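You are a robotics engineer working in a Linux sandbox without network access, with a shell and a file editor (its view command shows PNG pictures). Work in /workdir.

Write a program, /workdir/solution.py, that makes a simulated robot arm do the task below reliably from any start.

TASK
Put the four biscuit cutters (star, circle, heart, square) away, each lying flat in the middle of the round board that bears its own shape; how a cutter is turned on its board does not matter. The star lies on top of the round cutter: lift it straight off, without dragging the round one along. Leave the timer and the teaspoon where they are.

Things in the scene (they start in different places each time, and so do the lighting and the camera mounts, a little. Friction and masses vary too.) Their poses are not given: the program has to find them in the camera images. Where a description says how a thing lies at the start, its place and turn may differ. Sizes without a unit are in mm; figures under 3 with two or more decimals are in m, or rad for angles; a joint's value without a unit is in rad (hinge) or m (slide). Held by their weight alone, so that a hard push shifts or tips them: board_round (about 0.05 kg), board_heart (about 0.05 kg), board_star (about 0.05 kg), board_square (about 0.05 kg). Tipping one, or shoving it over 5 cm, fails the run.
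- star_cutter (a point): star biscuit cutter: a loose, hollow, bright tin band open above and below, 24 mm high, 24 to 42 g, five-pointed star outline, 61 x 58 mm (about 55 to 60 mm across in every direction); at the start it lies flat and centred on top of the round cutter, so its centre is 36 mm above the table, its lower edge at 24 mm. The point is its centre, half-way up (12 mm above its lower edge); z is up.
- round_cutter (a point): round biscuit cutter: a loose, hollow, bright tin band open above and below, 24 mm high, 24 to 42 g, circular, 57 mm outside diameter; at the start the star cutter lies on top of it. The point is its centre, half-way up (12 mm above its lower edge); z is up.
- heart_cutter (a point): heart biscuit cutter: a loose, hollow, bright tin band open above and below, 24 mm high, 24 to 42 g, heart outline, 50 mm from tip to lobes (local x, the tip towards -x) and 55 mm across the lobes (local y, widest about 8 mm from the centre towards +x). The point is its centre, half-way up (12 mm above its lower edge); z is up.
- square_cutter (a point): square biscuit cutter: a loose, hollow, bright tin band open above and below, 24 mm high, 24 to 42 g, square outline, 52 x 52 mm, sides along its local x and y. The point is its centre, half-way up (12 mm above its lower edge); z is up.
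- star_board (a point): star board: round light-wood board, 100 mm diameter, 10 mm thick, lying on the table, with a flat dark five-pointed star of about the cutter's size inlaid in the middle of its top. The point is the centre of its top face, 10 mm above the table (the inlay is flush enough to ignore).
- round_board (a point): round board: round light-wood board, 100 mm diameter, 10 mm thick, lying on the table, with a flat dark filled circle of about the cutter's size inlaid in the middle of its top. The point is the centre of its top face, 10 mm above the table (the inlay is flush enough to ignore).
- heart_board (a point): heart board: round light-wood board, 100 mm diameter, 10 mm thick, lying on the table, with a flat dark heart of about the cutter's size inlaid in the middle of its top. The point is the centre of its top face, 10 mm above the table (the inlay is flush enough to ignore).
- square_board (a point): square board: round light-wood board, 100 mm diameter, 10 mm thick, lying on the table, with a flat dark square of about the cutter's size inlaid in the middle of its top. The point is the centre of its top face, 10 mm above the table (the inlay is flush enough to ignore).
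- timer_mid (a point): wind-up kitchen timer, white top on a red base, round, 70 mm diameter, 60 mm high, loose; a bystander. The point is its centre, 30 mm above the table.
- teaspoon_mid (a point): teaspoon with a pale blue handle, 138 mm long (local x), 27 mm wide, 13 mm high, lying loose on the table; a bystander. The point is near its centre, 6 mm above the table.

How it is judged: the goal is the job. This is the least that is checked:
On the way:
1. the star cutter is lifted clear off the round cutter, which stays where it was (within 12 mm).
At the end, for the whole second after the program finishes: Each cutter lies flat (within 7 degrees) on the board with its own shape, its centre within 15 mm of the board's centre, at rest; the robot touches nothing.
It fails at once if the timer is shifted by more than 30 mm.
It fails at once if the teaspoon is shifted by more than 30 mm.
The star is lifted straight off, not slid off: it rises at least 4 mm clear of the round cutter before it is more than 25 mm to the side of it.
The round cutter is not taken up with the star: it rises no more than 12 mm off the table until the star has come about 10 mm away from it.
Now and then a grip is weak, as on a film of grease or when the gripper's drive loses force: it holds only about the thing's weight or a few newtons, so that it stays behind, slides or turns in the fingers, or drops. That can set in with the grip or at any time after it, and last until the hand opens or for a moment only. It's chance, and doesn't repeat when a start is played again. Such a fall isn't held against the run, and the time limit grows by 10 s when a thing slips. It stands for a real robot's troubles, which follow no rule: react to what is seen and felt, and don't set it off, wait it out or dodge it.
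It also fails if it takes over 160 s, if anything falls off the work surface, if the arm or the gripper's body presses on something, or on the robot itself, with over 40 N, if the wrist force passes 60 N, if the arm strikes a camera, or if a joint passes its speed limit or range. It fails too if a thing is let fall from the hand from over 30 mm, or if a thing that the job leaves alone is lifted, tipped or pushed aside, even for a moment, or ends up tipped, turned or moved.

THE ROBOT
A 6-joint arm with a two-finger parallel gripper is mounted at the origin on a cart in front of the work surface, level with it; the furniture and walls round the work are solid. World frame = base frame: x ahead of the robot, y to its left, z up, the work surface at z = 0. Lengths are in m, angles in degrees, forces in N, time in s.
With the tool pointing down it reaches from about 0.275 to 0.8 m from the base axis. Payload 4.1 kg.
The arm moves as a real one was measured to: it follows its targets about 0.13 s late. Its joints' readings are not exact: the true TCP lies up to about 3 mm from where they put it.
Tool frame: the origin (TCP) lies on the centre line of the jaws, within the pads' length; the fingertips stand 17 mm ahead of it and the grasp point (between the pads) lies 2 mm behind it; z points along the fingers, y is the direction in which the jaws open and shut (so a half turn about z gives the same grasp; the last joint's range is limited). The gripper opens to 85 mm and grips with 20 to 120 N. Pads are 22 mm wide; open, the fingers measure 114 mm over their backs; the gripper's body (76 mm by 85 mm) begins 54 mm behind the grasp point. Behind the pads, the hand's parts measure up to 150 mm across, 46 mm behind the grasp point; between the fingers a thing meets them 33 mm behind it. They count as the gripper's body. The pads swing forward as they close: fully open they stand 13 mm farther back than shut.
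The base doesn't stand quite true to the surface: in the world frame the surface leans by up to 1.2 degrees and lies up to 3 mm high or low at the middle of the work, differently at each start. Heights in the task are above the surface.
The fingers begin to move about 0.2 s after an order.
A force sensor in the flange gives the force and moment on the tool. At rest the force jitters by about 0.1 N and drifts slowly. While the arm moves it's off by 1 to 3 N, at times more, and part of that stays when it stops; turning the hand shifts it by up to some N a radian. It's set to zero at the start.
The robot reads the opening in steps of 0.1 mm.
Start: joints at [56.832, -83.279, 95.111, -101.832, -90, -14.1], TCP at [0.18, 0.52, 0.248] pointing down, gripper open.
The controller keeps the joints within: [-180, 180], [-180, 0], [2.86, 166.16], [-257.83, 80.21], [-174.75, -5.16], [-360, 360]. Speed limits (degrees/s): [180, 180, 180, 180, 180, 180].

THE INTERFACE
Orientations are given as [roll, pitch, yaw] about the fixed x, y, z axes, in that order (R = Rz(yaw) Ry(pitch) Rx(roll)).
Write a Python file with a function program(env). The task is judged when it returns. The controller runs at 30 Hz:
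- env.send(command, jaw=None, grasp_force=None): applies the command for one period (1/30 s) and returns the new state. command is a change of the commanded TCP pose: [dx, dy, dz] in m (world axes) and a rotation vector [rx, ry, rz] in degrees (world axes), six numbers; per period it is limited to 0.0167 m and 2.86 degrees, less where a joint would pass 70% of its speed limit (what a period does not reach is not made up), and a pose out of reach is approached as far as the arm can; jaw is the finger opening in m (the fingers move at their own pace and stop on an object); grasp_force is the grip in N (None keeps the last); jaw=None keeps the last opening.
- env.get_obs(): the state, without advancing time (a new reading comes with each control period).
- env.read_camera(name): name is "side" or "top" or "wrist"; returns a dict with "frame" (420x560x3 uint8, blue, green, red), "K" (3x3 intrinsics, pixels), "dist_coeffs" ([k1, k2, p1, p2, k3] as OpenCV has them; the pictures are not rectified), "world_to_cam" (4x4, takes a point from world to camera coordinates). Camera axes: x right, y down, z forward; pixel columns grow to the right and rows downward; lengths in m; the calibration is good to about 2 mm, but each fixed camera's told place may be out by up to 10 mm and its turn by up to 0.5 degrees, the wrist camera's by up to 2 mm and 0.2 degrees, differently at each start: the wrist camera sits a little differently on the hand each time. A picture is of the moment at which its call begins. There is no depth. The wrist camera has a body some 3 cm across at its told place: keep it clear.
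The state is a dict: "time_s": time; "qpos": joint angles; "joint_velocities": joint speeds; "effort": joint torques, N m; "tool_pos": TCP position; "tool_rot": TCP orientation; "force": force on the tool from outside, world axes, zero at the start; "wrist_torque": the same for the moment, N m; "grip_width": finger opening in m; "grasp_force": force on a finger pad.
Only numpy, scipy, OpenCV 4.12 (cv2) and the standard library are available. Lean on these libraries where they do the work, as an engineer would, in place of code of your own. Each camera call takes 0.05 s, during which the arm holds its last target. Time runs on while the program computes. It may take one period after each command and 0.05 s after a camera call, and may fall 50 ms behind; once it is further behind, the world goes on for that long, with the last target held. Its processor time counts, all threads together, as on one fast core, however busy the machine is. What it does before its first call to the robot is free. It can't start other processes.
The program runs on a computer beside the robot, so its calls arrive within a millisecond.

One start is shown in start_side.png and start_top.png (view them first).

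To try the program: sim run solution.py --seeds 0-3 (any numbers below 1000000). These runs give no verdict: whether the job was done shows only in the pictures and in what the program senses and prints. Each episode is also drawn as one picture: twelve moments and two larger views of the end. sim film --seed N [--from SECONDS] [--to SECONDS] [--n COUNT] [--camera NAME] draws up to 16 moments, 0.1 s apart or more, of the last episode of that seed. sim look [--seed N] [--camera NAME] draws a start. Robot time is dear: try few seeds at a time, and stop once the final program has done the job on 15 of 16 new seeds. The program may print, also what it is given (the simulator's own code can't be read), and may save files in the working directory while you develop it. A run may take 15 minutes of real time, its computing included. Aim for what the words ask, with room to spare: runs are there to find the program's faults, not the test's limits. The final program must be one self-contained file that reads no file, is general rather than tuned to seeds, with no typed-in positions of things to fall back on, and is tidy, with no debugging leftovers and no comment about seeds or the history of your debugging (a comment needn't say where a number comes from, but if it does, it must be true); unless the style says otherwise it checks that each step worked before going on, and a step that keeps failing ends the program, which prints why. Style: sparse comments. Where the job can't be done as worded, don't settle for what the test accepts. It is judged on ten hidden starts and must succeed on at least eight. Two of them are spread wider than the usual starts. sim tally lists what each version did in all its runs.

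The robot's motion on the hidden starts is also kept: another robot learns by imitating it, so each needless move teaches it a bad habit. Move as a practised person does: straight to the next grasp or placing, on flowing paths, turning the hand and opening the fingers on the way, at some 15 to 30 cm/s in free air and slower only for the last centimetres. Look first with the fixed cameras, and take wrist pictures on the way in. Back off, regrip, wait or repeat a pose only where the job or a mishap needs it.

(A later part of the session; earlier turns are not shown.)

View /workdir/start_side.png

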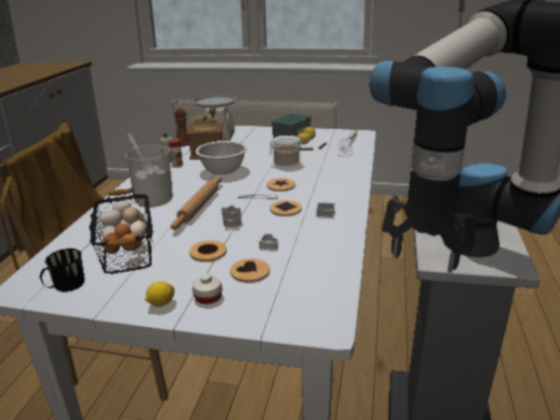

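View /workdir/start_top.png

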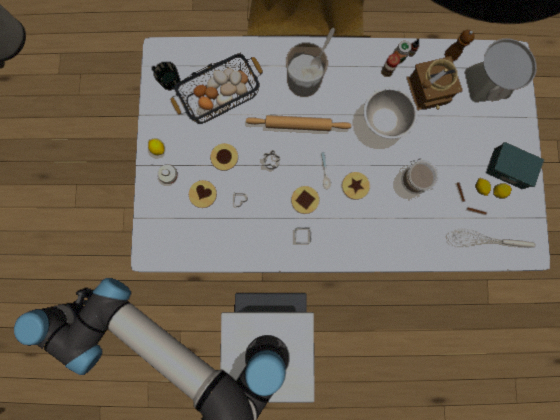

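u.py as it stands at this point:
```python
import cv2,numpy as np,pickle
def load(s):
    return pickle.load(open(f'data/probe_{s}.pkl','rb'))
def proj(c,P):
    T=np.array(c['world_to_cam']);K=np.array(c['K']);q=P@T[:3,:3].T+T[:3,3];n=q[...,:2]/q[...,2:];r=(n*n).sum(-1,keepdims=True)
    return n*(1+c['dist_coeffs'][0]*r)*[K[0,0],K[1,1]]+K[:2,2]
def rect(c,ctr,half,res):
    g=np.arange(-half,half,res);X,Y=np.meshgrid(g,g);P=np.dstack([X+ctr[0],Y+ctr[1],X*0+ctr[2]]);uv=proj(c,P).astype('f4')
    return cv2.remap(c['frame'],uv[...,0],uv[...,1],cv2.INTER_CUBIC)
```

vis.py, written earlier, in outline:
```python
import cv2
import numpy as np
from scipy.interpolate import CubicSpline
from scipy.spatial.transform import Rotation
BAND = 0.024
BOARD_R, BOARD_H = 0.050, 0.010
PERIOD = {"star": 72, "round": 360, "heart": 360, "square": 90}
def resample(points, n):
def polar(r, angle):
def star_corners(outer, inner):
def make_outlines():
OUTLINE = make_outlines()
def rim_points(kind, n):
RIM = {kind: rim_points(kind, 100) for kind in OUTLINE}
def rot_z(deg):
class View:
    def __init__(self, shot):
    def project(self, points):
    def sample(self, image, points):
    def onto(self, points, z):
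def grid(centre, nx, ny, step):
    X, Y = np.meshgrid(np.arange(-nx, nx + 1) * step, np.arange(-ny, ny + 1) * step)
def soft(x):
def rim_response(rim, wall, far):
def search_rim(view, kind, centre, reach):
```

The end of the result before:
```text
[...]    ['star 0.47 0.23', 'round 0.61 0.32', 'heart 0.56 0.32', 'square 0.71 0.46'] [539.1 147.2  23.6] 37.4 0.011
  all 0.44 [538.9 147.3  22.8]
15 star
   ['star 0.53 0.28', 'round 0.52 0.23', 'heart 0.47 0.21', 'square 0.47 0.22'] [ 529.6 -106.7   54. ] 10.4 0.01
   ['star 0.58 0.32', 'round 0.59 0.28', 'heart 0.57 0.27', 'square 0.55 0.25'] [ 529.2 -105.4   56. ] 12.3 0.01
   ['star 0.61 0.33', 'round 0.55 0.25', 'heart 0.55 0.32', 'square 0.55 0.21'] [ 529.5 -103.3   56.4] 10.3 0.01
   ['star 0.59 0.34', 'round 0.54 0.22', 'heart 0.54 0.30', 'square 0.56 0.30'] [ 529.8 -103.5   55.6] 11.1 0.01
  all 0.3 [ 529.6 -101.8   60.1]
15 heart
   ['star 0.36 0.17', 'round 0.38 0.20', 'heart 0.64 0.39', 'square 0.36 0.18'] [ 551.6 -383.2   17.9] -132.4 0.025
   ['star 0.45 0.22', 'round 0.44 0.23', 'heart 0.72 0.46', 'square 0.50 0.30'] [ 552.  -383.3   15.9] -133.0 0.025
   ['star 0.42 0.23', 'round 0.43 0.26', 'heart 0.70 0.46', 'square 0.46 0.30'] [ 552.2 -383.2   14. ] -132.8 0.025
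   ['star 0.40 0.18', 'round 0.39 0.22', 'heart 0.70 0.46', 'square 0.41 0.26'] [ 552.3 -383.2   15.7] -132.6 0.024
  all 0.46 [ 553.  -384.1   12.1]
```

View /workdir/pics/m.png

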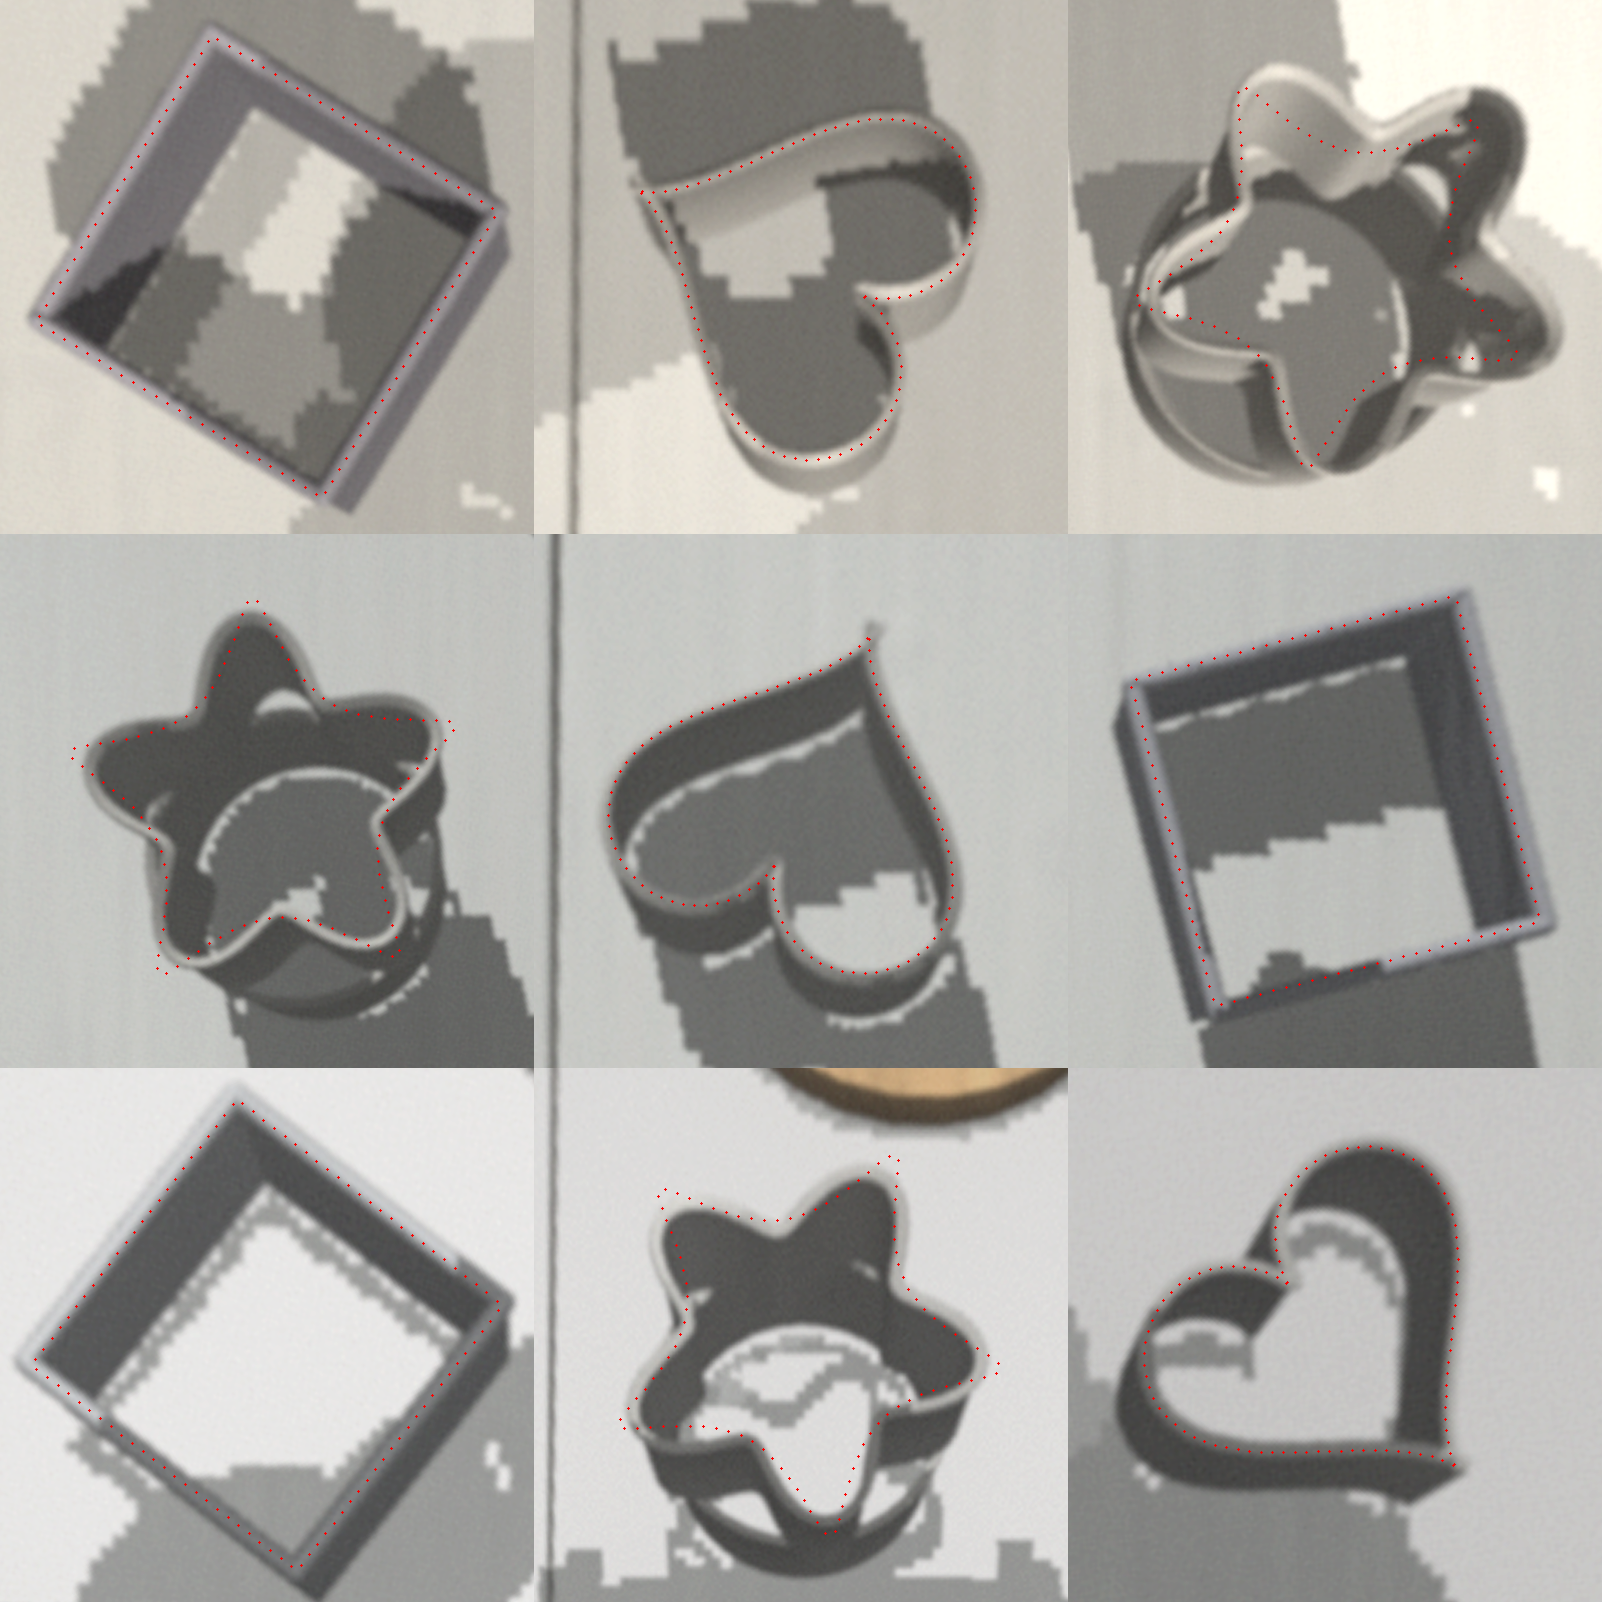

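```bash
cd /workdir; cat >> vis.py <<'E'


def warmth(bgr, white):
    b, r = bgr[..., 0] / white[0], bgr[..., 2] / white[2]
    return (r - b) / (r + b + 0.1)


def fit_board(view, top, white, reach):
    """Centre of a board's top face and the number of edge points that agree, from its outline against the table."""
    step, n = 0.002, int(reach / 0.002)
    wood = (warmth(view.sample(view.bgr, grid(top, n + 32, n + 32, step)), white) > 0.12).astype(np.float32)
    r = np.linalg.norm(grid(np.zeros(3), 32, 32, step), axis=2)
    ring = 1.0 * ((r > 0.036) & (r < BOARD_R)) - 0.6 * ((r > BOARD_R + 0.003) & (r < 0.063))
    i, j = cv2.minMaxLoc(cv2.matchTemplate(wood, ring.astype(np.float32), cv2.TM_CCORR))[3]
    pos = top + [(i - n) * step, (j - n) * step, 0]
    normal = np.pad(polar(1.0, np.arange(120) * np.pi / 60), ((0, 0), (0, 1)))
    offsets = np.arange(-28, 29) * 0.00025
    for scale in (0.003, 0.001, 0.0005):
        ray = pos + BOARD_R * normal - view.eye
        edge = pos + BOARD_R * normal - np.outer((ray * normal).sum(1) < 0, [0, 0, BOARD_H])
        prof = view.sample(view.bgr, edge[:, None] + offsets[:, None] * normal[:, None])
        c = warmth(prof, white)
        inner, outer = c[:, :6].mean(1), c[:, -6:].mean(1)
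        uv = view.project(edge + offsets[-1] * normal)
        ok = (inner > 0.13) & (c[:, -6:].max(1) < 0.07) & (prof[:, -16:].mean(2).min(1) > 0.2 * white.mean())
        ok &= (uv > 2).all(1) & (uv < np.array(view.log.shape[::-1]) - 3).all(1)
        if ok.sum() < 30:
            return None
        level = (outer + 0.4 * (inner - outer))[:, None]
        e = offsets[len(offsets) - 1 - np.argmax(c[:, ::-1] > level, 1)][ok]
        ray = edge - view.eye
        J = np.c_[normal[:, :2], -(ray * normal).sum(1) / ray[:, 2]][ok]
        w = np.ones(len(e))
        for _ in range(4):
            d = np.linalg.lstsq(J * w[:, None], e * w, rcond=None)[0]
            w = 1 / (1 + ((e - J @ d) / scale) ** 2)
        pos = pos + d
    good = np.abs(e - J @ d) < 0.0007
    if good.sum() < 30:
        return None
    return pos, np.sqrt(np.linalg.inv(J[good].T @ J[good])[2, 2]) * 0.001, good.sum()
E
cat > t2.py <<'E'
from u import *; from vis import *; import time,vis
np.set_printoptions(precision=1,suppress=True)
def back(c,uv,z):
    n=cv2.undistortPoints(np.array([[uv]],float),np.array(c['K']),np.array(c['dist_coeffs']))[0,0]
    T=np.linalg.inv(c['world_to_cam']); d=T[:3,:3]@[*n,1]; return T[:3,3]+d*(z-T[2,3])/d[2]
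B={23:((1292,969),[(1468,1126),(1618,1092),(1716,1077),(1677,1158)]),20:((1292,646),[(1416,751),(1521,727),(1615,747),(1712,753)]),15:((0,323),[(261,425),(179,522),(294,492),(419,457)])}
for s in B:
  log,_=load(s); w=[c for c in log if c['name']=='wrist'];print(s,log[0]['K'][0],log[0]['dist_coeffs'][0])
  white=np.median(log[0]['frame'][150:250,150:400].reshape(-1,3),0);print(white)
  A=[]
  for px in B[s][1]:
    p=back(log[0],(np.array(px)-B[s][0])/1.9+120,0.01);print(' board',p*1000)
    for i,c in enumerate(w[:15]):
      v=View(c);uv=v.project(p)
      if (uv>0).all() and uv[0]<560 and uv[1]<420:
        t=time.time();f=fit_board(v,p,white,0.03)
        if f: print('    ',i,f[0]*1000,round(f[1]*1000,1),f[2],round(time.time()-t,3));A.append(np.r_[f[0],f[1]])
  A=np.array(A);co=np.linalg.lstsq(np.c_[A[:,:2],np.ones(len(A))]/A[:,3:],(A[:,2]-.01)/A[:,3],rcond=None)[0]
  print('plane',co*1000,'at touch',co@[.36,-.15,1]*1000,[ (co@[*w[5*k+4]['obs']['tool_pos'][:2],1]*1000).round(1) for k in range(3)])
t=np.linspace(0,2*np.pi,720,endpoint=False)
V=[]
for s,k in ((23,2),(20,0),(15,1)):
  log,_=load(s); w=[c for c in log if c['name']=='wrist'];V.append(([View(w[5*k+j]) for j in (2,3,4)],w[5*k+4]['obs']['tool_pos']))
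res=[]
for b in (0.0055,0.006,0.0065,0.007):
 for c in (0,-0.0005,-0.001,-0.0015):
  vis.OUTLINE['star']=polar(0.0305-b-c+b*np.cos(5*t)+c*np.cos(10*t),t);vis.RIM['star']=rim_points('star',100);o=[]
  for vs,p in V:
    sc,pos,yaw=search_rim(vs[-1],'star',np.r_[p[:2],.048],0.04);q,pos,R=refine_rim(vs,'star',pos,rot_z(yaw),.048,0.02);o+=[sc*100,q*100,pos[2]*1000]
  print(b,c,np.array(o))
E
python3 t2.py
```

```text
23 [426.8   0.  280.3] -0.06575626511215711
[138. 144. 146.]
 board [503.3 187.6  10. ]
     0 [504.9 184.3   1. ] 1.8 58 0.004
     1 [500.5 187.4   3.6] 0.8 82 0.003
     2 [499.2 188.    4.3] 0.7 89 0.004
     5 [500.6 193.7   5.8] 0.5 120 0.004
     6 [500.9 195.4   4.8] 0.8 84 0.004
     7 [501.1 196.2   5.3] 2.2 55 0.004
 board [573.9 -92.1  10. ]
     6 [576.3 -91.4   7. ] 0.7 80 0.004
     7 [576.6 -90.1   7. ] 0.5 103 0.004
     8 [576.6 -89.5   8.8] 2.5 48 0.004
     10 [575.7 -82.3   8.9] 0.8 80 0.004
 board [ 607.1 -278.3   10. ]
     10 [ 612.9 -269.8   10.1] 0.5 111 0.004
     11 [ 612.1 -265.7   11. ] 0.5 120 0.004
     12 [ 612.5 -264.6   10.1] 0.5 108 0.004
     13 [ 612.6 -264.4   10.9] 0.5 96 0.004
     14 [ 612.8 -264.3   11.5] 1.0 64 0.004
 board [ 451.3 -204.5   10. ]
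     10 [ 453.3 -197.6    8.8] 0.5 120 0.004
plane [  4.4 -11.5  -5.4] at touch -2.0613677887751556 [np.float64(-7.3), np.float64(-3.7), np.float64(1.6)]
20 [426.8   0.  280.3] -0.06575626511215711
[145. 148. 146.]
 board [613.4 285.1  10. ]
 board [656.6  87.9  10. ]
     5 [665.6  99.2   2.1] 4.9 40 0.004
 board [615.9 -88.9  10. ]
     5 [622.5 -79.    5. ] 0.6 97 0.004
     6 [621.2 -76.1   5.6] 0.5 115 0.004
     7 [620.7 -75.2   6.1] 0.5 118 0.004
     8 [620.7 -75.    6.9] 0.4 118 0.004
     9 [621.  -75.    7.8] 0.5 88 0.004
     10 [621.1 -73.   10.4] 3.1 48 0.004
 board [ 602.1 -272.8   10. ]
     6 [ 608.5 -265.9    7.1] 3.1 41 0.003
     7 [ 608.3 -265.1    7.1] 0.8 73 0.004
     10 [ 610.5 -261.4    6.9] 0.7 80 0.004
     11 [ 612.8 -259.1    5.5] 0.7 84 0.003
     12 [ 612.9 -257.7    6.5] 0.7 70 0.004
plane [-260.7   13.9  159.4] at touch 63.47535435815423 [np.float64(52.4), np.float64(22.8), np.float64(47.8)]
15 [426.8   0.  280.3] -0.06575626511215711
[163. 166. 166.]
 board [616.2  65.1  10. ]
     1 [622.3  53.1  -3.1] 0.7 83 0.004
     2 [619.4  57.   -1.7] 0.6 86 0.003
     3 [620.   56.1  -2.5] 0.6 77 0.003
     4 [620.3  56.    0.3] 0.6 56 0.003
     5 [618.1  60.    2.4] 0.5 117 0.003
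 board [437.1 215.4  10. ]
     0 [439.9 203.5  -1.5] 0.7 87 0.004
     1 [435.1 209.8   1.8] 0.6 116 0.004
     2 [432.4 212.3   1.9] 0.5 111 0.004
     3 [432.  212.5   1.9] 0.5 102 0.003
     4 [431.8 212.3   3.8] 0.6 68 0.004
 board [490.8   4.1  10. ]
     1 [489.8 -15.6  -8.3] 0.9 68 0.004
     2 [488.3  -9.6  -4.7] 0.6 89 0.004
     3 [489.7  -5.5   3. ] 1.3 62 0.004
     5 [489.8  -5.5  -0.7] 0.5 106 0.004
     6 [490.4  -2.2   0.6] 0.5 117 0.004
     7 [491.    0.6   1.1] 0.8 81 0.004
     8 [491.    0.9   0.8] 0.8 73 0.004
     9 [491.1   1.    3.3] 0.8 70 0.004
 board [ 553.5 -225.7   10. ]
     6 [ 557.8 -244.    -7.8] 0.8 59 0.004
     7 [ 557.4 -239.1   -7.2] 0.6 91 0.003
     8 [ 557.2 -238.4   -5. ] 0.7 68 0.003
     9 [ 557.  -234.8    2.5] 1.4 58 0.003
     10 [ 557.5 -234.3   -3.5] 0.5 117 0.003
     11 [ 557.4 -231.    -3.1] 0.6 102 0.003
     12 [ 558.5 -228.2   -4.1] 0.9 80 0.003
     13 [ 558.8 -227.6   -4.5] 1.2 64 0.003
     14 [ 559.  -227.4   -2.5] 2.0 50 0.003
plane [ -1.8  14.2 -10.3] at touch -13.033421785970866 [np.float64(-9.1), np.float64(-12.6), np.float64(-16.6)]
0.0055 0 [63.9 53.2 55.9 74.5 54.7 45.5 66.8 44.6 39. ]
0.0055 -0.0005 [68.9 51.9 52.5 72.  52.3 43.6 63.9 43.  36.8]
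0.0055 -0.001 [69.6 46.1 49.7 69.4 46.9 41.4 57.3 39.6 34.5]
0.0055 -0.0015 [67.3 36.3 47.9 62.2 41.5 38.2 56.1 28.6 41.3]
0.006 0 [61.3 53.8 58.3 76.4 56.6 45.4 69.4 44.4 41.5]
0.006 -0.0005 [64.8 53.5 55.4 74.8 54.3 44.9 65.5 43.8 39.1]
0.006 -0.001 [66.8 49.7 52.6 70.4 51.2 43.3 62.  42.  36.7]
0.006 -0.0015 [66.6 41.1 50.1 65.5 46.5 40.3 56.6 28.8 42.2]
0.0065 0 [59.4 46.3 59.4 75.2 53.3 47.6 69.3 41.8 43.5]
0.0065 -0.0005 [60.9 50.3 57.5 75.7 53.2 46.1 67.3 42.  41. ]
0.0065 -0.001 [63.2 46.1 54.  71.8 50.3 44.2 63.7 41.  38.3]
0.0065 -0.0015 [63.1 40.8 51.5 66.9 46.2 41.9 59.  37.7 35.8]
0.007 0 [58.1 37.1 58.3 69.1 46.3 47.4 66.1 39.4 44.5]
0.007 -0.0005 [57.8 37.1 56.3 70.6 47.3 47.6 65.5 38.4 42.3]
0.007 -0.001 [59.2 35.7 54.1 69.8 46.1 45.6 63.4 38.1 39.3]
0.007 -0.0015 [61.7 39.1 52.3 68.1 43.8 43.1 60.5 37.  36.8]
```

```bash
cd /workdir; cat > t3.py <<'E'
from u import *; from vis import *
r=[]
for s,i,p in ((23,12,[.6125,-.2646,.010]),(20,8,[.6207,-.075,.007]),(15,5,[.4898,-.0055,0]),(15,2,[.4324,.2123,.002]),(23,6,[.5763,-.0914,.007]),(15,6,[.5578,-.244,-.0078])):
  log,_=load(s); w=[c for c in log if c['name']=='wrist']
  im=cv2.convertScaleAbs(rect(w[i],p,0.06,0.0002),alpha=1.5);v=View(w[i])
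  a=np.pad(polar(0.05,np.arange(60)*np.pi/30),((0,0),(0,1)))
  for q in a: cv2.circle(im,tuple(np.rint((q[:2]+0.06)/0.0002).astype(int).tolist()),1,(0,0,255),-1)
  for q in v.onto(a+p-[0,0,.01],p[2])-p: cv2.circle(im,tuple(np.rint((q[:2]+0.06)/0.0002).astype(int).tolist()),1,(255,0,0),-1)
  r.append(im)
cv2.imwrite('pics/m.png',np.vstack([np.hstack(r[:3]),np.hstack(r[3:])]))
E
python3 t3.py
```

View /workdir/pics/m.png

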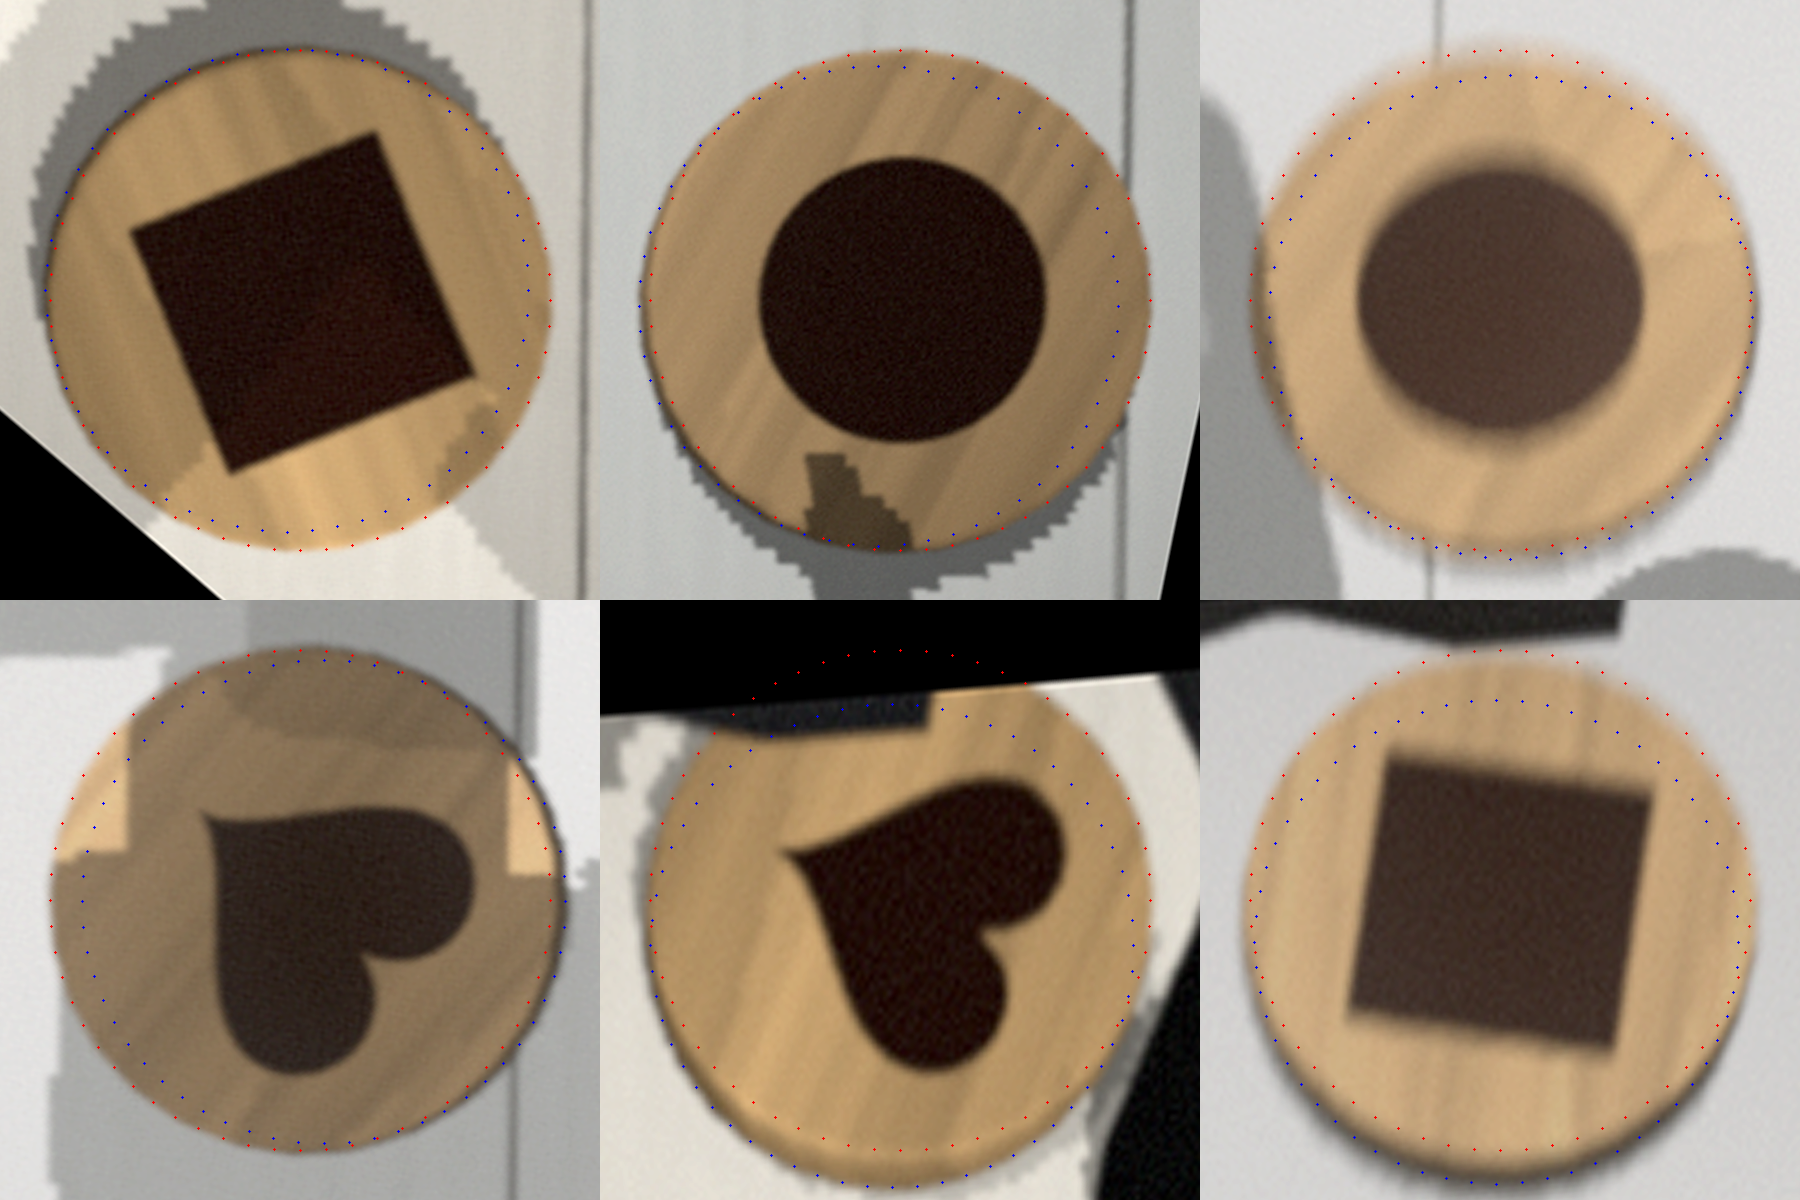

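```bash
cd /workdir; cat > t4.py <<'E'
exec(open('t2.py').read().split('for s in B')[0])
from scipy.optimize import least_squares
for s in B:
  log,tr=load(s); w=[c for c in log if c['name']=='wrist']
  white=np.median(log[0]['frame'][150:250,150:400].reshape(-1,3),0)
  ts=np.array([o['time_s'] for _,o in tr]);P=np.array([np.r_[o['tool_pos'],o['tool_rot'][2]] for _,o in tr])
  obs=[];P0=[]
  for b,px in enumerate(B[s][1]):
    p=back(log[0],(np.array(px)-B[s][0])/1.9+120,0.01);P0.append(p)
    for i,c in enumerate(w[:15]):
      v=View(c);uv=v.project(p)
      if (uv>0).all() and uv[0]<560 and uv[1]<420:
        f=fit_board(v,p,white,0.03)
        if f and f[1]<0.0011:
          k=np.argmin(abs(ts-c['obs']['time_s']));vel=(P[k]-P[k-1])/(ts[k]-ts[k-1])
          obs.append((b,i,v,v.R@f[0]+v.t,vel,c['obs']['tool_pos']))
  def pred(x,o):
    b,i,v,q,vel,tp=o; p=x[:12].reshape(4,3)[b]; tau=x[12]
    p=rot_z(vel[3]*tau)@(p-tp+vel[:3]*tau)+tp
    return Rotation.from_rotvec(x[16:19]).apply(v.R@p+v.t)+x[13:16]
  def res(x):
    r=[]
    for o in obs:
      q=pred(x,o);r+=list((q[:2]/q[2]-o[3][:2]/o[3][2])*390/0.5)
    return np.r_[r,(x[:12]-np.ravel(P0))/0.03,x[13:16]/0.001,x[16:19]/0.002]
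  r=least_squares(res,np.r_[np.ravel(P0),np.zeros(7)],x_scale=0.001);x=r.x
  print(s,x[:12].reshape(4,3)*1000,'tau',x[12]*1000,x[13:]*1000,'rms',np.sqrt(np.mean(r.fun**2)))
  for o in obs: print('  ',o[0],o[1],o[4]*[1000,1000,1000,1],round(o[3][2],3),'depth excess mm',round((o[3][2]-pred(x,o)[2])*1000,1))
E
python3 t4.py
```

```text
23 [[ 501.3  194.8   11.7]
 [ 574.6  -83.7   15.2]
 [ 610.4 -266.3   17.6]
 [ 453.  -198.3    7.9]] tau -1.4665757265236983 [ 0.1 -0.2 -0.1 -0.6  0.3 -0.5] rms 0.2491399649005696
   0 1 [138.3 -57.2 -30.1  -4.2] 0.365 depth excess mm 10.0
   0 2 [  3.   -0.6 -28.6  -0. ] 0.356 depth excess mm 9.4
   0 5 [ -14.7 -230.1   14.3   22. ] 0.295 depth excess mm 6.1
   0 6 [ -10.6 -162.6   10.4   15.5] 0.268 depth excess mm 6.5
   1 6 [ -10.6 -162.6   10.4   15.5] 0.354 depth excess mm 10.4
   1 7 [  0.1  -3.8 -27.9   0.5] 0.343 depth excess mm 10.0
   1 10 [  34.9 -228.1   10.4   20.7] 0.257 depth excess mm 5.8
   2 10 [  34.9 -228.1   10.4   20.7] 0.315 depth excess mm 8.7
   2 11 [  21.9 -145.5    6.4   13.2] 0.28 depth excess mm 6.6
   2 12 [  0.8  -2.8 -28.    0.3] 0.27 depth excess mm 7.3
   2 13 [  -0.2    0.4 -111.8   -0. ] 0.22 depth excess mm 6.6
   2 14 [ 0.1  0.1 -0.9  0. ] 0.19 depth excess mm 5.9
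   3 10 [  34.9 -228.1   10.4   20.7] 0.276 depth excess mm -0.9
20 [[ 613.4  285.1   10. ]
 [ 656.6   87.9   10. ]
 [ 618.1  -75.1   12.3]
 [ 604.4 -258.6   16.2]] tau 1.4771437982348792 [ 0.5 -0.5 -0.2 -0.   0.2 -1.4] rms 0.3200929867422534
   2 5 [  71.2 -221.    14.5   22. ] 0.308 depth excess mm 7.9
   2 6 [  50.2 -157.    10.4   15.5] 0.291 depth excess mm 6.8
   2 7 [  1.7  -3.7 -27.9   0.5] 0.281 depth excess mm 6.1
   2 8 [  -0.2    0.2 -111.6    0. ] 0.231 depth excess mm 5.1
   2 9 [ 0.4  0.1 -0.6  0. ] 0.201 depth excess mm 4.4
   3 7 [  1.7  -3.7 -27.9   0.5] 0.34 depth excess mm 10.8
   3 10 [-112.1 -197.8   21.4   42.2] 0.317 depth excess mm 10.5
   3 11 [ -86.  -150.7   15.9   32.1] 0.323 depth excess mm 11.9
   3 12 [ -2.3  -4.7 -28.1   1.2] 0.324 depth excess mm 10.9
15 [[ 618.6   62.6    9.3]
 [ 438.5  212.2   12.3]
 [ 492.9    0.3    8.4]
 [ 557.  -230.     5.2]] tau 10.80864566255796 [-0.6 -0.7 -0.2 -2.8 -1.2 -0.8] rms 0.5399256433857211
   0 1 [ 100.5 -104.4  -22.1   -3.1] 0.334 depth excess mm 13.4
   0 2 [  2.1  -1.2 -28.5   0. ] 0.317 depth excess mm 11.6
   0 3 [  -0.4   -0.3 -112.    -0. ] 0.269 depth excess mm 11.8
   0 4 [ 0.4  0.  -0.6 -0. ] 0.237 depth excess mm 10.2
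   0 5 [  -4.9 -229.8   18.3   27.3] 0.275 depth excess mm 6.8
   1 0 [ 156.7 -162.4  -33.7   -4.8] 0.359 depth excess mm 15.0
   1 1 [ 100.5 -104.4  -22.1   -3.1] 0.315 depth excess mm 11.1
   1 2 [  2.1  -1.2 -28.5   0. ] 0.301 depth excess mm 10.8
   1 3 [  -0.4   -0.3 -112.    -0. ] 0.252 depth excess mm 10.0
   1 4 [ 0.4  0.  -0.6 -0. ] 0.221 depth excess mm 9.5
   2 1 [ 100.5 -104.4  -22.1   -3.1] 0.378 depth excess mm 20.8
   2 2 [  2.1  -1.2 -28.5   0. ] 0.359 depth excess mm 16.0
   2 5 [  -4.9 -229.8   18.3   27.3] 0.307 depth excess mm 10.3
   2 6 [  -4.3 -168.9   13.3   20. ] 0.283 depth excess mm 7.8
   2 7 [  0.3  -4.4 -28.2   0.7] 0.27 depth excess mm 6.5
   2 8 [  -0.4   -0.  -111.9   -0. ] 0.221 depth excess mm 5.8
   2 9 [ 0.2 -0.3 -0.8 -0. ] 0.19 depth excess mm 4.6
   3 6 [  -4.3 -168.9   13.3   20. ] 0.366 depth excess mm 16.9
   3 7 [  0.3  -4.4 -28.2   0.7] 0.354 depth excess mm 14.9
   3 8 [  -0.4   -0.  -111.9   -0. ] 0.302 depth excess mm 11.7
   3 10 [  10.5 -229.4   16.7   33.1] 0.298 depth excess mm 9.2
   3 11 [   7.4 -166.9   11.7   24. ] 0.28 depth excess mm 7.8
   3 12 [  0.7  -4.  -27.8   0.8] 0.274 depth excess mm 8.2
```

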